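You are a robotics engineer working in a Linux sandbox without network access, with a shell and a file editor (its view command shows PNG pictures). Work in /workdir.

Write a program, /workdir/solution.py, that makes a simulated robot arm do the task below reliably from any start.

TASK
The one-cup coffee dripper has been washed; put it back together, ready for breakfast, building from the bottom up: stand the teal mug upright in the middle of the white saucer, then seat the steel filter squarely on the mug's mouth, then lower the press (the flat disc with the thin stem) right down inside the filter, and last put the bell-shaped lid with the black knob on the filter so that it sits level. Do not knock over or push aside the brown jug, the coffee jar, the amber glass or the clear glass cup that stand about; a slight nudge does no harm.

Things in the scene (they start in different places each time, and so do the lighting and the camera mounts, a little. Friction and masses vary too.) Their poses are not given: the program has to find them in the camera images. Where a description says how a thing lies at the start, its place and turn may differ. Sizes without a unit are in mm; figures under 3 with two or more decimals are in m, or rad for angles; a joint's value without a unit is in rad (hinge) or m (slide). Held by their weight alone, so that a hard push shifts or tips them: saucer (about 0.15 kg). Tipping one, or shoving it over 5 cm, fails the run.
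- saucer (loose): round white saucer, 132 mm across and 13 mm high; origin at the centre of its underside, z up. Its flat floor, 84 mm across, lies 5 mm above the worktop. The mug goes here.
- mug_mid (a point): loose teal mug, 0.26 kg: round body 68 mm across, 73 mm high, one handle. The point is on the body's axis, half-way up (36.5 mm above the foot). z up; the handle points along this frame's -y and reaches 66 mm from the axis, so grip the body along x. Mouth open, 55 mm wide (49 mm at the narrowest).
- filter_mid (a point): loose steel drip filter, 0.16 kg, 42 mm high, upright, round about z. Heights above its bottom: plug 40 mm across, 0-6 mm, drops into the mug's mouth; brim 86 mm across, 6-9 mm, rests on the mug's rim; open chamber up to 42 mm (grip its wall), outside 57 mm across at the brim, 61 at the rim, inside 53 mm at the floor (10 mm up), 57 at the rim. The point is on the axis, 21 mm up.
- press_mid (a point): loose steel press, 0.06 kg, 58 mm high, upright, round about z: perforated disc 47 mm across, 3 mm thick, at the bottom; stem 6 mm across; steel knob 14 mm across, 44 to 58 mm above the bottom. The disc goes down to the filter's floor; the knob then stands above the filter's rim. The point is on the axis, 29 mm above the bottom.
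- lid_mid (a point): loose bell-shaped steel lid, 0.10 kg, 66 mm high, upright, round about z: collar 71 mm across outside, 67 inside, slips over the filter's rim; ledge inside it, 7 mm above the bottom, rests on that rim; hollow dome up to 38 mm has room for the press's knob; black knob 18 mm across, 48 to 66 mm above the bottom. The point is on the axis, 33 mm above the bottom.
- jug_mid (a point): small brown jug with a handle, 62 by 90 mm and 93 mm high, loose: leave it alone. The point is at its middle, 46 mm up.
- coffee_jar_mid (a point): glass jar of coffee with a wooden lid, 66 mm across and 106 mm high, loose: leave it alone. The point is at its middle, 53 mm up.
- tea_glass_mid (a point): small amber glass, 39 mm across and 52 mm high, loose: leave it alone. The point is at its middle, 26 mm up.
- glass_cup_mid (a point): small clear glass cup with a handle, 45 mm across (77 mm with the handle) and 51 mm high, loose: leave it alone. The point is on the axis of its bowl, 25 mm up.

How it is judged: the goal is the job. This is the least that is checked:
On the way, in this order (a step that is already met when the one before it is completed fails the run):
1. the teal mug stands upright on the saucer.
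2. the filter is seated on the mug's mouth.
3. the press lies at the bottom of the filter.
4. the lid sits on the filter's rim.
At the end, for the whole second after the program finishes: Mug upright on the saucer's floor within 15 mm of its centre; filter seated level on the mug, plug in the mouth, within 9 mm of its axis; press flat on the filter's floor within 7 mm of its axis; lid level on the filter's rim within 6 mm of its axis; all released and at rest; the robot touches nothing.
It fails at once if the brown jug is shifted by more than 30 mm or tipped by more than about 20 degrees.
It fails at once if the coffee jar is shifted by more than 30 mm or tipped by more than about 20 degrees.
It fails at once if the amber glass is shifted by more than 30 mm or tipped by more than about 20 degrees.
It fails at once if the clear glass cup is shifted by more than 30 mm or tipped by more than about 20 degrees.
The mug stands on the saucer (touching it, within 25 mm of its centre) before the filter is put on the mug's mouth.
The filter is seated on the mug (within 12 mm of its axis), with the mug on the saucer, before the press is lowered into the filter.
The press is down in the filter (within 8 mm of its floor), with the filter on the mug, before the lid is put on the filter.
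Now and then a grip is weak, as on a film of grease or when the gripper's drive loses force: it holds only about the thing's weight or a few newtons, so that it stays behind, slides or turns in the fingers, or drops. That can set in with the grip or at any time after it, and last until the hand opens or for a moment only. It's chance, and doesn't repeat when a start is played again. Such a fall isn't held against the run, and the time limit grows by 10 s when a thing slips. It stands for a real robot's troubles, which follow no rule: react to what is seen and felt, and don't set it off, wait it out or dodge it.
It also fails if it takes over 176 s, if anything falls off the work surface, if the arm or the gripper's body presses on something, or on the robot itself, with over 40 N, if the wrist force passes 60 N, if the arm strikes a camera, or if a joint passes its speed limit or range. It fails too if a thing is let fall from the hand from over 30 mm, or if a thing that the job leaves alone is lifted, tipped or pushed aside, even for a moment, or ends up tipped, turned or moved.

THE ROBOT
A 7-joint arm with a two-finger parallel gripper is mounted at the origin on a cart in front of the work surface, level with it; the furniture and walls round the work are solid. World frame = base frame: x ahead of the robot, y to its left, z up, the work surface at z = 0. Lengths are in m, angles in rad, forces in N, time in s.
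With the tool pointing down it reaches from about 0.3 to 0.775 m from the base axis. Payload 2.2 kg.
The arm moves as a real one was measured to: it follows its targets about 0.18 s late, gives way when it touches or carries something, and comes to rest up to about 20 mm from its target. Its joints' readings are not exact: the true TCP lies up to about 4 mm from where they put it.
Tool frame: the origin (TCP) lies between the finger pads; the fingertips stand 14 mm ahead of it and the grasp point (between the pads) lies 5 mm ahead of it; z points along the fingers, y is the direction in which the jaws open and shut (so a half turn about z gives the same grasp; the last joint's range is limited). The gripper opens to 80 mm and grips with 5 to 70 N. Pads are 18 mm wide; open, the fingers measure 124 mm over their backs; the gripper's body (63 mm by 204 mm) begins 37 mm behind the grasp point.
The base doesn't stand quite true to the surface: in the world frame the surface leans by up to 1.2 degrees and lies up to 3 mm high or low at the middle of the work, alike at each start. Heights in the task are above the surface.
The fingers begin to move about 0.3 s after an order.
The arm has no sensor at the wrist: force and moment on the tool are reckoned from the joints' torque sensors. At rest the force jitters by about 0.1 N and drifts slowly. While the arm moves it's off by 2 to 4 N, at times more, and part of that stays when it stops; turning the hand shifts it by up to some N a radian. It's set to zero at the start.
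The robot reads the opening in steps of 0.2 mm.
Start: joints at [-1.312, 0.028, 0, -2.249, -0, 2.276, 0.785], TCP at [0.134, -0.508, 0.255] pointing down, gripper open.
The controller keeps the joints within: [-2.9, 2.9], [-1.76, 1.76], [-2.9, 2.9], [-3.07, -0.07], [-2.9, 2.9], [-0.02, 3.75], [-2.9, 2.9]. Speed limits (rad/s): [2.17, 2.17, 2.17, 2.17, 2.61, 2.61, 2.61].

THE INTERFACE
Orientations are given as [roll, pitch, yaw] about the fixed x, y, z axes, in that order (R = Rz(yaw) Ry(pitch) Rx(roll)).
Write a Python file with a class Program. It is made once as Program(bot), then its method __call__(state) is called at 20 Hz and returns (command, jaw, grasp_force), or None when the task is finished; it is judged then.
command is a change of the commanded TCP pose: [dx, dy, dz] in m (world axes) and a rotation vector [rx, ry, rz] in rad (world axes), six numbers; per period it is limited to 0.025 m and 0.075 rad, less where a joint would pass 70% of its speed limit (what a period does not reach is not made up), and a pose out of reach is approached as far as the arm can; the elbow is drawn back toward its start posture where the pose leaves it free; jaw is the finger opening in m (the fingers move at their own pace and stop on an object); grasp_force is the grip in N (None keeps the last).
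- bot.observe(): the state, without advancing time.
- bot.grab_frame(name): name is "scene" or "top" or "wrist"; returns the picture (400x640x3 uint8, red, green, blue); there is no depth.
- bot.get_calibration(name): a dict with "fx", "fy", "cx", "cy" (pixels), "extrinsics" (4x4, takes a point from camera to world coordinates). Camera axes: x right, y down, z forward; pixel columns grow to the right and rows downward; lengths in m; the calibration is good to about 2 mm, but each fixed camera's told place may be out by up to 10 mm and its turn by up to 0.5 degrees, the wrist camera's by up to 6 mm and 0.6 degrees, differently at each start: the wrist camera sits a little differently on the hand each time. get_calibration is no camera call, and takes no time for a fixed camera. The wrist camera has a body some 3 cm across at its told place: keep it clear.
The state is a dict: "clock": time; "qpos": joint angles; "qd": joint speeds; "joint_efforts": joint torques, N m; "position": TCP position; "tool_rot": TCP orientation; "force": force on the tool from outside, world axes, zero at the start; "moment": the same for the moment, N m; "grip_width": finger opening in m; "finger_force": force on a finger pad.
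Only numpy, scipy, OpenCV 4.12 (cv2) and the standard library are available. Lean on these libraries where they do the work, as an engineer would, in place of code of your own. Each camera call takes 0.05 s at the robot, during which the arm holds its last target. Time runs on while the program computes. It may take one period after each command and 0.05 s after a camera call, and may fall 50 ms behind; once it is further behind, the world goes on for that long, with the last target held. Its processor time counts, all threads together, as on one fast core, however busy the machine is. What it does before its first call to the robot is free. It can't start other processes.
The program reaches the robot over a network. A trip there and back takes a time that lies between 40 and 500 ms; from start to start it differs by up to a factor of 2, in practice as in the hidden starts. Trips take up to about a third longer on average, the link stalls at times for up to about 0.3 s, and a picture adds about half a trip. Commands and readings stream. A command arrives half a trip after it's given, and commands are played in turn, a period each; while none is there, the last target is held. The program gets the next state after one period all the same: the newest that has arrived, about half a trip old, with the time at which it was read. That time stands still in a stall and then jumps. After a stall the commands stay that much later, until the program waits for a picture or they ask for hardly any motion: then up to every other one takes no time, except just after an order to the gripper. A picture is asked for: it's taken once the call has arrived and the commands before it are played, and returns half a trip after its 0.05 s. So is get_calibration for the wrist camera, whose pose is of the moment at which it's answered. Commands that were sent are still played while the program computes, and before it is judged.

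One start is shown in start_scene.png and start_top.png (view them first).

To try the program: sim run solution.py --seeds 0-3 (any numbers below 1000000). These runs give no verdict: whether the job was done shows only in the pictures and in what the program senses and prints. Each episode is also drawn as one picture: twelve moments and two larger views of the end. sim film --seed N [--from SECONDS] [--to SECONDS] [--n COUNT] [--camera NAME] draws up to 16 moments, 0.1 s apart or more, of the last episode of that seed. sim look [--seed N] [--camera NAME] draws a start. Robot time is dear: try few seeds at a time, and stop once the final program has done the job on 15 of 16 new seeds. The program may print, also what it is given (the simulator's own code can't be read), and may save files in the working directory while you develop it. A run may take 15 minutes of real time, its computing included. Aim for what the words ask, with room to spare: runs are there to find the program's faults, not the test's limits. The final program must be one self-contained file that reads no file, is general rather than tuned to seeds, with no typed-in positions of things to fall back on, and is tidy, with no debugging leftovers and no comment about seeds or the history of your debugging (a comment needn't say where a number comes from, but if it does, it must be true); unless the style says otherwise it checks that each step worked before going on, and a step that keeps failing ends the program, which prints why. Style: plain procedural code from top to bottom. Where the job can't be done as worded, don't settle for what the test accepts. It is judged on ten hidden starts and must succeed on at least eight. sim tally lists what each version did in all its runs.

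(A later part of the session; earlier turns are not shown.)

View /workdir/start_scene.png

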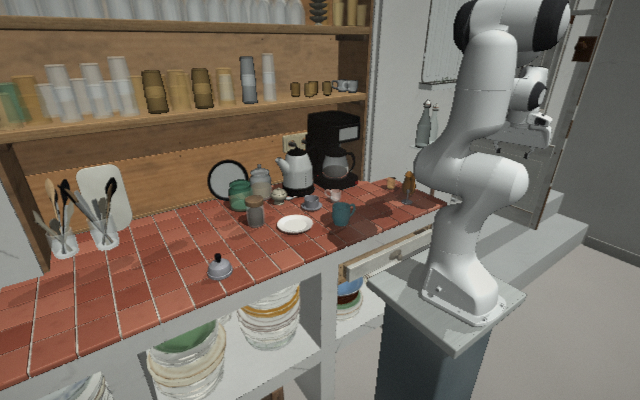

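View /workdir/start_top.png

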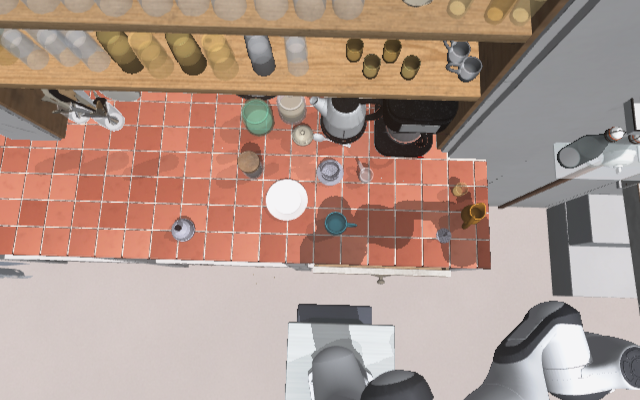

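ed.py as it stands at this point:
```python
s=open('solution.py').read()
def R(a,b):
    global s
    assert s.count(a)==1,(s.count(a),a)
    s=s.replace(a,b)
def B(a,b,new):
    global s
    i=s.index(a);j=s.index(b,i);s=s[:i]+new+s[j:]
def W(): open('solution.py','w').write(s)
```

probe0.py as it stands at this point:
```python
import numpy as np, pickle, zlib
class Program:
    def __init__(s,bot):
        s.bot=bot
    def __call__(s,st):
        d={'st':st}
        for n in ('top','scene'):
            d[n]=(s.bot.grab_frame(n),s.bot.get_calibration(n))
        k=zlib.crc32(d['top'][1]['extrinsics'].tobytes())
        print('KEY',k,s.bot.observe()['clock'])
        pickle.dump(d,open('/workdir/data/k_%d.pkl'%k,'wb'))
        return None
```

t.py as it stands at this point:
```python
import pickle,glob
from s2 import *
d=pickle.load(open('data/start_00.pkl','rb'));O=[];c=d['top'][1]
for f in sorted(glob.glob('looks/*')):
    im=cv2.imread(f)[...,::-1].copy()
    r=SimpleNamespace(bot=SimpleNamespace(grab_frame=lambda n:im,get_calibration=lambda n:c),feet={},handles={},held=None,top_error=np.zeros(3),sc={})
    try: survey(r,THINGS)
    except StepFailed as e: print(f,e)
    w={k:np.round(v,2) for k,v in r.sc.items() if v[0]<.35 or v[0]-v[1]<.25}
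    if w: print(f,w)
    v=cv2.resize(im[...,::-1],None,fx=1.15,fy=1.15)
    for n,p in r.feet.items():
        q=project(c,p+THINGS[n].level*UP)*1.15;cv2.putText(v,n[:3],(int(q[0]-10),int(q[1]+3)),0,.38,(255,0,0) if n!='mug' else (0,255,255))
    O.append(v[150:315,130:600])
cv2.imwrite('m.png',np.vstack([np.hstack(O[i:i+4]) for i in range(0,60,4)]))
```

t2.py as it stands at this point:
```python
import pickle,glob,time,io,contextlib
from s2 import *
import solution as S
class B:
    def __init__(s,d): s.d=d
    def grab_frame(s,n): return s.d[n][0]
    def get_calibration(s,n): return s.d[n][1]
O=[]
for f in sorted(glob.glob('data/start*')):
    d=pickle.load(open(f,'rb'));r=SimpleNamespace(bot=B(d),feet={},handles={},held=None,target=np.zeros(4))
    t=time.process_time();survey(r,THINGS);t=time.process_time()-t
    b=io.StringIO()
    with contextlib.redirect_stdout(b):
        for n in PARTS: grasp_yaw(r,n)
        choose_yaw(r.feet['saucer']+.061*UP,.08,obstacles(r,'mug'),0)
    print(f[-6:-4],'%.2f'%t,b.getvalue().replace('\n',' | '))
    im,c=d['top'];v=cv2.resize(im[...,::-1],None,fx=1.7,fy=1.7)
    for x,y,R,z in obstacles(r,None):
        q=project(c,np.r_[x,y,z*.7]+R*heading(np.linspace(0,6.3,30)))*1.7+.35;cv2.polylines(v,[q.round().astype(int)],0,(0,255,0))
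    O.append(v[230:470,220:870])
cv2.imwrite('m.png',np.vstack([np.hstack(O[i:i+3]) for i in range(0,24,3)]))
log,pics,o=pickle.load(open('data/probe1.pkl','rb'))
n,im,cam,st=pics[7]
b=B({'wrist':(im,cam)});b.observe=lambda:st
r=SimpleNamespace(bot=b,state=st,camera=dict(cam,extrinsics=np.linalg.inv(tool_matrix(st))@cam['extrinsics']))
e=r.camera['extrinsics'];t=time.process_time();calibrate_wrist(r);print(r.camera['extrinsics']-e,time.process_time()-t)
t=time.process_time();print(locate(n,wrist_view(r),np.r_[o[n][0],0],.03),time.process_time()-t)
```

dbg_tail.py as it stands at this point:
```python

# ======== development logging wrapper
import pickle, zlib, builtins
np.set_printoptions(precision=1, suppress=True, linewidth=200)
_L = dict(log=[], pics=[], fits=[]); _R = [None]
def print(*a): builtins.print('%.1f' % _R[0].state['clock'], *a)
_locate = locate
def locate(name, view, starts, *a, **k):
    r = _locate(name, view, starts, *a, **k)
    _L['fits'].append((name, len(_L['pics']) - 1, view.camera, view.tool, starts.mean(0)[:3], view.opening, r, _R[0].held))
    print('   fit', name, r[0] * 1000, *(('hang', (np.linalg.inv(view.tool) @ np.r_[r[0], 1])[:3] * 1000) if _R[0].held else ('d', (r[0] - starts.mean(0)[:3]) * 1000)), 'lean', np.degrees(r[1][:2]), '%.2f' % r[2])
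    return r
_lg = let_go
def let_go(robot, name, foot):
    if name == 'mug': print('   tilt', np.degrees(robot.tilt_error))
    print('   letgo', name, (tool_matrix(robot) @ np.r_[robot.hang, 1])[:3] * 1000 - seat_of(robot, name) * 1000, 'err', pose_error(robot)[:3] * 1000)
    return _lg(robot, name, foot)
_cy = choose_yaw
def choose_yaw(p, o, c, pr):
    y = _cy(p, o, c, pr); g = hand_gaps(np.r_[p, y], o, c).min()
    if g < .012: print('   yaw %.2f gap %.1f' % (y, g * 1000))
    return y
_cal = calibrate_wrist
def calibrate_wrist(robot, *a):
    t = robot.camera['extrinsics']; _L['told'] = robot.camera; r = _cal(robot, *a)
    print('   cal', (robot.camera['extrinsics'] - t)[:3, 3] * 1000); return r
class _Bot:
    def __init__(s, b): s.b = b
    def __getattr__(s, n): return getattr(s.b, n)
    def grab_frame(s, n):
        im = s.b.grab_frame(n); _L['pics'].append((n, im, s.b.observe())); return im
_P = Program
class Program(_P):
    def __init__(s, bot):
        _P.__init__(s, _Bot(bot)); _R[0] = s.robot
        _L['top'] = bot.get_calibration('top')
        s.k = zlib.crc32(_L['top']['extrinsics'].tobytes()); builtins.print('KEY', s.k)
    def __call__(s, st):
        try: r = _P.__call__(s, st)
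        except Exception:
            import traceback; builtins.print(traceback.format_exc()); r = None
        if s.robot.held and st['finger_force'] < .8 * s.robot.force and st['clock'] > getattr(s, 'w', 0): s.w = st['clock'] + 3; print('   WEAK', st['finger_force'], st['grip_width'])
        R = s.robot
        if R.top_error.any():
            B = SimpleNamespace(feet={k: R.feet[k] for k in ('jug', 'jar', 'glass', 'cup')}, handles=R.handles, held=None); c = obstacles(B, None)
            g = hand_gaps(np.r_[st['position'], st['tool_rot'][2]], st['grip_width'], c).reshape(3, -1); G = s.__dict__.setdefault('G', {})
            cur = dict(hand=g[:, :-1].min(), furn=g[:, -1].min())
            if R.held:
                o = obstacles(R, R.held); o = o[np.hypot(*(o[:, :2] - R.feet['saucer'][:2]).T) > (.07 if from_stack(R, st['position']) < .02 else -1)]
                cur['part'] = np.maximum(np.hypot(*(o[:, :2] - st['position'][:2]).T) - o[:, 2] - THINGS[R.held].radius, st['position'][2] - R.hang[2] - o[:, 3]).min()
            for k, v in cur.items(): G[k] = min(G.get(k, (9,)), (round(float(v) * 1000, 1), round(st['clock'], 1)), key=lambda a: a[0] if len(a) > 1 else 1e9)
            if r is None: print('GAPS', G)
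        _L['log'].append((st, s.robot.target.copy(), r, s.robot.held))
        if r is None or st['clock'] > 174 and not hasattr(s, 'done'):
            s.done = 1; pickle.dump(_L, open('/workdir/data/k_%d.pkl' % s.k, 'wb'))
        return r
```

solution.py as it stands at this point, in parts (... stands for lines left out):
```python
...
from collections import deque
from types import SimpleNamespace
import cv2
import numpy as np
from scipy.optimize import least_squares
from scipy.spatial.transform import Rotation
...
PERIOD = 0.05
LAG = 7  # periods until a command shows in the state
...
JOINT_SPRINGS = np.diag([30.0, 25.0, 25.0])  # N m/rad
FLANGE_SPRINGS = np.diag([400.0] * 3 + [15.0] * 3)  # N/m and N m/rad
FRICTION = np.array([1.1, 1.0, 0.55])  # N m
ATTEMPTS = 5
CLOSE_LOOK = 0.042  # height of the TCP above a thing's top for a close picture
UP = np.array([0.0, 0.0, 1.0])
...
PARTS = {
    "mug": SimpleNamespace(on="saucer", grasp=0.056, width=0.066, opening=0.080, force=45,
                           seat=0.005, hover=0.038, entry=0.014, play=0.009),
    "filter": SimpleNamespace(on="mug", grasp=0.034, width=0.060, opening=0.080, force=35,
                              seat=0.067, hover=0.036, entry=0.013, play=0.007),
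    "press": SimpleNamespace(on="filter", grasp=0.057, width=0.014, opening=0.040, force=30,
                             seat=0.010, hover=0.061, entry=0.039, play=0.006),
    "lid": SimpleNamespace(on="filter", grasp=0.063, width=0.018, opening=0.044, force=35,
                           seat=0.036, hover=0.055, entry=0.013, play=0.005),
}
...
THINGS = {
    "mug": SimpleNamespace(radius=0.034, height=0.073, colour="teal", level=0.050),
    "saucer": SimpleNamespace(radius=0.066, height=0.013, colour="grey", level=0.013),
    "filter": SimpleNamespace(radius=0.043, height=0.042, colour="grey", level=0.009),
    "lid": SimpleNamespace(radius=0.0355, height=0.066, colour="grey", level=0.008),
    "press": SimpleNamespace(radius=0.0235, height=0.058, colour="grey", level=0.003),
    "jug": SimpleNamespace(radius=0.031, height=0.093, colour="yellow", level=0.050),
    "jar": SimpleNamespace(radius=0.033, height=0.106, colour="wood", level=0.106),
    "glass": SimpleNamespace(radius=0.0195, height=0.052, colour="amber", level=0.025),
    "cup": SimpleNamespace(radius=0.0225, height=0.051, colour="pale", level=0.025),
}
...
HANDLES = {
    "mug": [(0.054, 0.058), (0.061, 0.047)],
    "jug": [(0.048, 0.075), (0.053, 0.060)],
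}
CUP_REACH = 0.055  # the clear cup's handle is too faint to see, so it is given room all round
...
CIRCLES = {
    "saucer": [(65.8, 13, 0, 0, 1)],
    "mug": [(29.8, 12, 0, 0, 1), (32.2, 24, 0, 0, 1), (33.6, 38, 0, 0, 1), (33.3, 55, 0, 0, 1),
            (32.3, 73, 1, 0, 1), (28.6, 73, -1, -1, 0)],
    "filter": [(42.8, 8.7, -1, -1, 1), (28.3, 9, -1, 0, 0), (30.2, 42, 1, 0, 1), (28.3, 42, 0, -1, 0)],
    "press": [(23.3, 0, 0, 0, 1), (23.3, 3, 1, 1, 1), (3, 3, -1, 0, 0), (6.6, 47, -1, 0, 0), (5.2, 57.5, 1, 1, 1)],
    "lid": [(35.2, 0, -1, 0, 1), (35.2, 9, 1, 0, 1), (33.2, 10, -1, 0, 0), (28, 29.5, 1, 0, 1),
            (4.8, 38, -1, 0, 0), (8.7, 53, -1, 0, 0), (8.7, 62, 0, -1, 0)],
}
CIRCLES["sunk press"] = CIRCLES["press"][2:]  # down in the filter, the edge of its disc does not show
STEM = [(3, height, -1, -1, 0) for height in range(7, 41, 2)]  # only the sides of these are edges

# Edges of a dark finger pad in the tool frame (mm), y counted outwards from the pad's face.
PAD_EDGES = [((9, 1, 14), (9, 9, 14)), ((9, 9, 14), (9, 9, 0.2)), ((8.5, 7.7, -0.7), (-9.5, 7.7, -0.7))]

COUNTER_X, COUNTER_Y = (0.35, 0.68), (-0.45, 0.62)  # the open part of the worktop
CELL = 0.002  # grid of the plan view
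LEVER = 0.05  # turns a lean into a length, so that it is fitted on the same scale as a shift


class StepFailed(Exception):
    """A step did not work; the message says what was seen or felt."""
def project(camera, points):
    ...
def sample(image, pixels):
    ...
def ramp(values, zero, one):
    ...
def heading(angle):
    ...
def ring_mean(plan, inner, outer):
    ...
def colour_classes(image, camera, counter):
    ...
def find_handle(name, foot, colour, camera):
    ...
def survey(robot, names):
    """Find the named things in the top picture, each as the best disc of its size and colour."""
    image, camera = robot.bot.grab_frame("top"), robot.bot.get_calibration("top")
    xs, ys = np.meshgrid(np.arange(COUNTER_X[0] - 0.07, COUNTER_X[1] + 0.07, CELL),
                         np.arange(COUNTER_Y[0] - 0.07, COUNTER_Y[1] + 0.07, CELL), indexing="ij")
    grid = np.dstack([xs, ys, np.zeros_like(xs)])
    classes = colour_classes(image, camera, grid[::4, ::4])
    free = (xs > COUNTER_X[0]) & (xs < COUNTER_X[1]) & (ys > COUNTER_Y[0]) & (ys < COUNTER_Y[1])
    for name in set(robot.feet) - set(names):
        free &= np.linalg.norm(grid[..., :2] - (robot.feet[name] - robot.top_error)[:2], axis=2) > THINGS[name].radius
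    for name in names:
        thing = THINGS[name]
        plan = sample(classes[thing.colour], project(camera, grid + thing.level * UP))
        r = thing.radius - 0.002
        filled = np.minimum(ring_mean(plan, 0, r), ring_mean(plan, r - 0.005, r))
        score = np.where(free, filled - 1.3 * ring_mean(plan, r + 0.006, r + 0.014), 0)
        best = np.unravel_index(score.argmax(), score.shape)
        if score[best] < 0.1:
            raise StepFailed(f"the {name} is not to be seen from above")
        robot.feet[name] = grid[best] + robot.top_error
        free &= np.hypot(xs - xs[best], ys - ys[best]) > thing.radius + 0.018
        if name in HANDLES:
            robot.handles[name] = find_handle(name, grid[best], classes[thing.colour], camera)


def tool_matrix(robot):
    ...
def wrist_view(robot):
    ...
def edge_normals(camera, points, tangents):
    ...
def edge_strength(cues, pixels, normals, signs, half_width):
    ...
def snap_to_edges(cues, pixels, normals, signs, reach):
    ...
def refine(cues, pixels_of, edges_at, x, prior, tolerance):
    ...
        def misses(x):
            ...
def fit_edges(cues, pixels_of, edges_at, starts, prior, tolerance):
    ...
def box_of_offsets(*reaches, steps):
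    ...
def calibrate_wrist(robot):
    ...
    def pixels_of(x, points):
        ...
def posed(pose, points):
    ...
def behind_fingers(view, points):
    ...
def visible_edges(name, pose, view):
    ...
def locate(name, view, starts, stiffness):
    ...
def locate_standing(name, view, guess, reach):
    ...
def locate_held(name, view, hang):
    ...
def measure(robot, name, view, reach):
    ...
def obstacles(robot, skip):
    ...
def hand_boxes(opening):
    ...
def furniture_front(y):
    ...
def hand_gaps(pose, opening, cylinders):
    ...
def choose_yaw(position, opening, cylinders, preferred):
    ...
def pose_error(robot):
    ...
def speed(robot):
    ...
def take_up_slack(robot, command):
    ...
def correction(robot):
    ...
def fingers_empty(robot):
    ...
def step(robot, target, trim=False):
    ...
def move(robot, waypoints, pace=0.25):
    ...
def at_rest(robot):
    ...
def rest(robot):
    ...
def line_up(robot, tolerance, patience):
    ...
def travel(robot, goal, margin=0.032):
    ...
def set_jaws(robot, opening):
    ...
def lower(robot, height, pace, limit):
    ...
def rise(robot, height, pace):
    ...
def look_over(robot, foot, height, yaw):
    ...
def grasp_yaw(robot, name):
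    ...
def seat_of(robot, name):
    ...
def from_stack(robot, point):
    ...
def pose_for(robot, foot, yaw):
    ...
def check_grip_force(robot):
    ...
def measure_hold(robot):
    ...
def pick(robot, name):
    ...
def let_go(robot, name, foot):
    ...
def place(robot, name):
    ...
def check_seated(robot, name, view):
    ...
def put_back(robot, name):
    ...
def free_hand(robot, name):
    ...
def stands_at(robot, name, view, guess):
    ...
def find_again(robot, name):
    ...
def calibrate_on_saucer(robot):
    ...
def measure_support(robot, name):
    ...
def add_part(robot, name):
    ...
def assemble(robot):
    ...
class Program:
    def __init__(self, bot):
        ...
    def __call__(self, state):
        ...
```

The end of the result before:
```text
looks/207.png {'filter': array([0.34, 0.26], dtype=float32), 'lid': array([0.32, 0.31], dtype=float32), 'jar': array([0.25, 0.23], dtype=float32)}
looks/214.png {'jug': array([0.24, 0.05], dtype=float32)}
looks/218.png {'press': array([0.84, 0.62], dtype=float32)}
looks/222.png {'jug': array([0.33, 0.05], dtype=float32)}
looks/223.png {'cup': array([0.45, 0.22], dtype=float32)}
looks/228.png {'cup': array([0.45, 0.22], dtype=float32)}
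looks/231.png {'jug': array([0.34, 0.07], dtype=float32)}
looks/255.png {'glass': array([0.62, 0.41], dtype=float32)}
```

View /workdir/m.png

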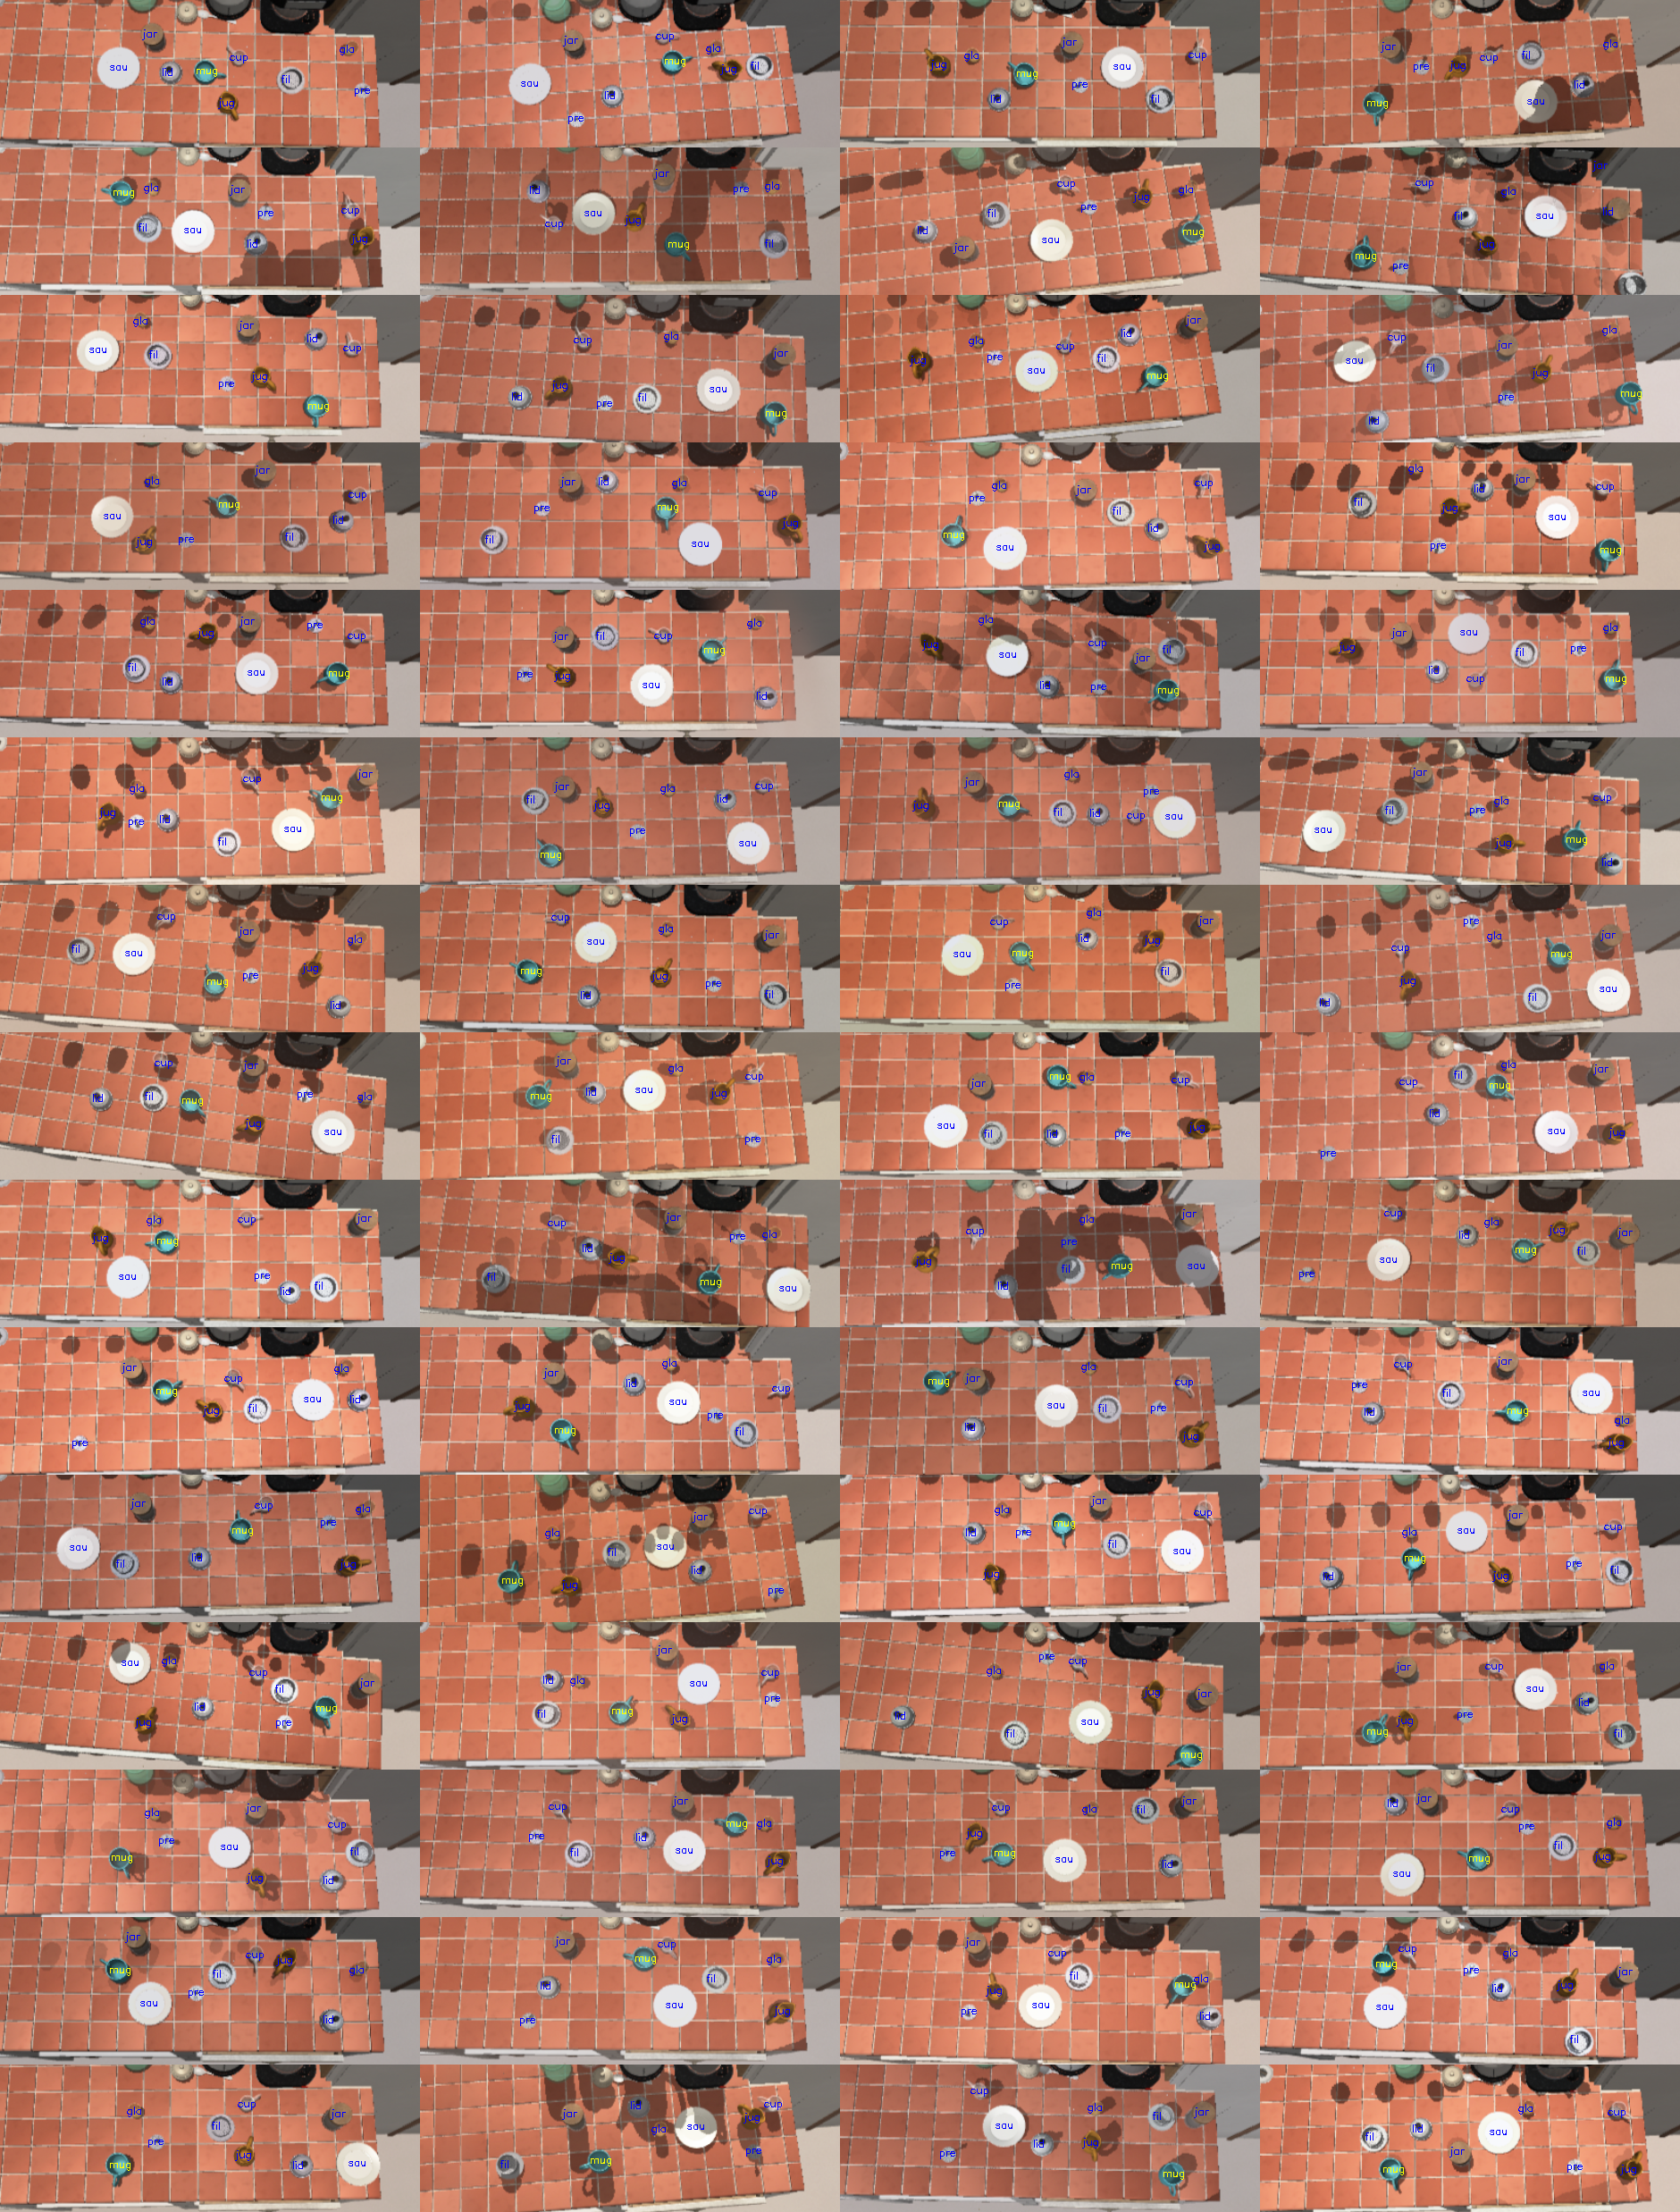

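```bash
cd /workdir; python3 - <<'E'
from ed import *
R("filled - 1.3 * ring_mean(plan, r + 0.006, r + 0.014), 0)","filled - ring_mean(plan * penalty, r + 0.006, r + 0.014), 0)")
R('''    for name in set(robot.feet) - set(names):''','''    # A thing should have tiles around it, though past the counter's open edges there is grey floor.
    penalty = np.where((xs > COUNTER_X[0]) & (ys > COUNTER_Y[0]), 1.3, 0.6).astype(np.float32)
    for name in set(robot.feet) - set(names):''')
R("(-0.45, 0.62)","(-0.445, 0.62)")
W()
E
sim run probe0.py --seeds 207 > o.txt; mv data/k_$(grep -o 'KEY [0-9]*' o.txt | cut -c5-).pkl data/start_207.pkl
sed 's/^        robot.feet\[name\] = grid\[best\] + robot.top_error/&; robot.sc[name]=(score[best], score[np.hypot(xs - xs[best], ys - ys[best]) > thing.radius + 0.02].max())/' solution.py > s2.py
cat > t.py <<'E'
import pickle,glob
from s2 import *
c0=pickle.load(open('data/start_00.pkl','rb'))['top'][1]
for f in sorted(glob.glob('data/start*'))+sorted(glob.glob('looks/*')):
    im,c=pickle.load(open(f,'rb'))['top'] if f.endswith('pkl') else (cv2.imread(f)[...,::-1].copy(),c0)
    r=SimpleNamespace(bot=SimpleNamespace(grab_frame=lambda n:im,get_calibration=lambda n:c),feet={},handles={},held=None,top_error=np.zeros(3),sc={},target=np.zeros(4))
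    survey(r,THINGS)
    w={k:np.round(v,2).tolist() for k,v in r.sc.items() if v[0]<.2 or v[0]-v[1]<.2 or '207' in f and k=='filter'}
    if w: print(f,w)
    for n,p in PARTS.items():
        for what,pos in(('pick',r.feet[n]),)+((('place',r.feet['saucer']+.005*UP),) if n=='mug' else ()):
            r.held=n if what=='place' else None
            o=obstacles(r,n);pos=pos+p.grasp*UP;y=choose_yaw(pos,p.opening,o,0);g=hand_gaps(np.r_[pos,y],p.opening,o).reshape(3,-1)
            if g.min()<.006: i=np.unravel_index(g.argmin(),g.shape);print('   ',f,n,what,pos[:2].round(3),'yaw %.2f gap %.1f'%(y,g.min()*1e3),['fing','body','cam'][i[0]],'furn' if i[1]==len(o) else o[i[1]].round(3))
        r.held=None;del r.feet[n]
E
python3 t.py
```

```text
data/start_01.pkl {'cup': [0.5, 0.4099999964237213]}
data/start_12.pkl {'cup': [0.46000000834465027, 0.28999999165534973]}
    data/start_12.pkl press pick [ 0.586 -0.151] yaw 0.65 gap 1.9 body furn
data/start_15.pkl {'glass': [0.5400000214576721, 0.4000000059604645], 'cup': [0.3499999940395355, 0.27000001072883606]}
    data/start_20.pkl lid pick [0.63  0.111] yaw 2.77 gap 3.9 fing [0.6   0.203 0.055 0.051]
data/start_207.pkl {'filter': [0.6399999856948853, 0.36000001430511475]}
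looks/200.png {'cup': [0.5199999809265137, 0.4399999976158142]}
looks/201.png {'cup': [0.550000011920929, 0.4099999964237213]}
    looks/201.png mug pick [ 0.56  -0.043] yaw 0.87 gap 3.4 fing [ 0.569 -0.08   0.008  0.073]
looks/202.png {'cup': [0.5199999809265137, 0.4099999964237213]}
looks/204.png {'cup': [0.5099999904632568, 0.4399999976158142]}
    looks/205.png press pick [ 0.634 -0.261] yaw 3.11 gap 5.7 body furn
looks/207.png {'filter': [0.36000001430511475, 0.3400000035762787], 'cup': [0.46000000834465027, 0.3700000047683716]}
    looks/210.png lid pick [ 0.638 -0.161] yaw 3.15 gap 3.9 body furn
looks/211.png {'cup': [0.5199999809265137, 0.36000001430511475]}
    looks/213.png lid pick [0.638 0.155] yaw 2.69 gap -1.4 body furn
looks/214.png {'jug': [0.23000000417232513, 0.05000000074505806]}
looks/215.png {'cup': [0.44999998807907104, 0.36000001430511475]}
    looks/215.png lid pick [0.616 0.047] yaw 2.48 gap 5.9 body furn
looks/216.png {'cup': [0.5299999713897705, 0.3700000047683716]}
    looks/216.png press pick [ 0.654 -0.245] yaw 3.14 gap -11.0 body furn
looks/219.png {'cup': [0.46000000834465027, 0.3499999940395355]}
looks/220.png {'cup': [0.41999998688697815, 0.4000000059604645]}
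looks/222.png {'cup': [0.6299999952316284, 0.4399999976158142]}
looks/223.png {'cup': [0.4399999976158142, 0.4399999976158142]}
looks/224.png {'cup': [0.5099999904632568, 0.33000001311302185]}
looks/225.png {'cup': [0.6299999952316284, 0.47999998927116394]}
looks/227.png {'cup': [0.49000000953674316, 0.3499999940395355]}
looks/228.png {'cup': [0.46000000834465027, 0.46000000834465027]}
looks/230.png {'cup': [0.4699999988079071, 0.46000000834465027]}
looks/231.png {'cup': [0.6200000047683716, 0.4300000071525574]}
looks/232.png {'cup': [0.49000000953674316, 0.4699999988079071]}
looks/236.png {'cup': [0.5199999809265137, 0.41999998688697815]}
looks/237.png {'cup': [0.5799999833106995, 0.4399999976158142]}
looks/239.png {'cup': [0.550000011920929, 0.41999998688697815]}
looks/240.png {'cup': [0.6100000143051147, 0.4300000071525574]}
looks/241.png {'cup': [0.5600000023841858, 0.3700000047683716]}
looks/242.png {'cup': [0.5099999904632568, 0.4099999964237213]}
looks/243.png {'cup': [0.44999998807907104, 0.4000000059604645]}
looks/244.png {'cup': [0.5, 0.44999998807907104]}
looks/245.png {'cup': [0.5, 0.3400000035762787]}
looks/246.png {'cup': [0.5299999713897705, 0.4399999976158142]}
    looks/246.png press pick [0.656 0.093] yaw 3.09 gap -1.9 fing [ 0.636 -0.001  0.055  0.051]
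looks/247.png {'cup': [0.5600000023841858, 0.4699999988079071]}
looks/248.png {'cup': [0.6000000238418579, 0.41999998688697815]}
looks/249.png {'cup': [0.4300000071525574, 0.41999998688697815]}
    looks/250.png filter pick [ 0.636 -0.211] yaw 3.13 gap -19.0 body [ 0.636 -0.327  0.033  0.106]
    looks/251.png press pick [ 0.584 -0.091] yaw 0.55 gap 3.7 fing [ 0.634 -0.039  0.055  0.051]
    looks/251.png lid pick [0.656 0.317] yaw 3.15 gap -11.0 body [0.644 0.207 0.033 0.106]
    looks/253.png mug pick [0.622 0.043] yaw 2.42 gap -3.5 body furn
looks/255.png {'glass': [0.6100000143051147, 0.41999998688697815], 'cup': [0.4399999976158142, 0.4300000071525574]}
looks/257.png {'cup': [0.550000011920929, 0.3799999952316284]}
    looks/258.png filter pick [ 0.598 -0.259] yaw 0.69 gap -12.7 body furn
```

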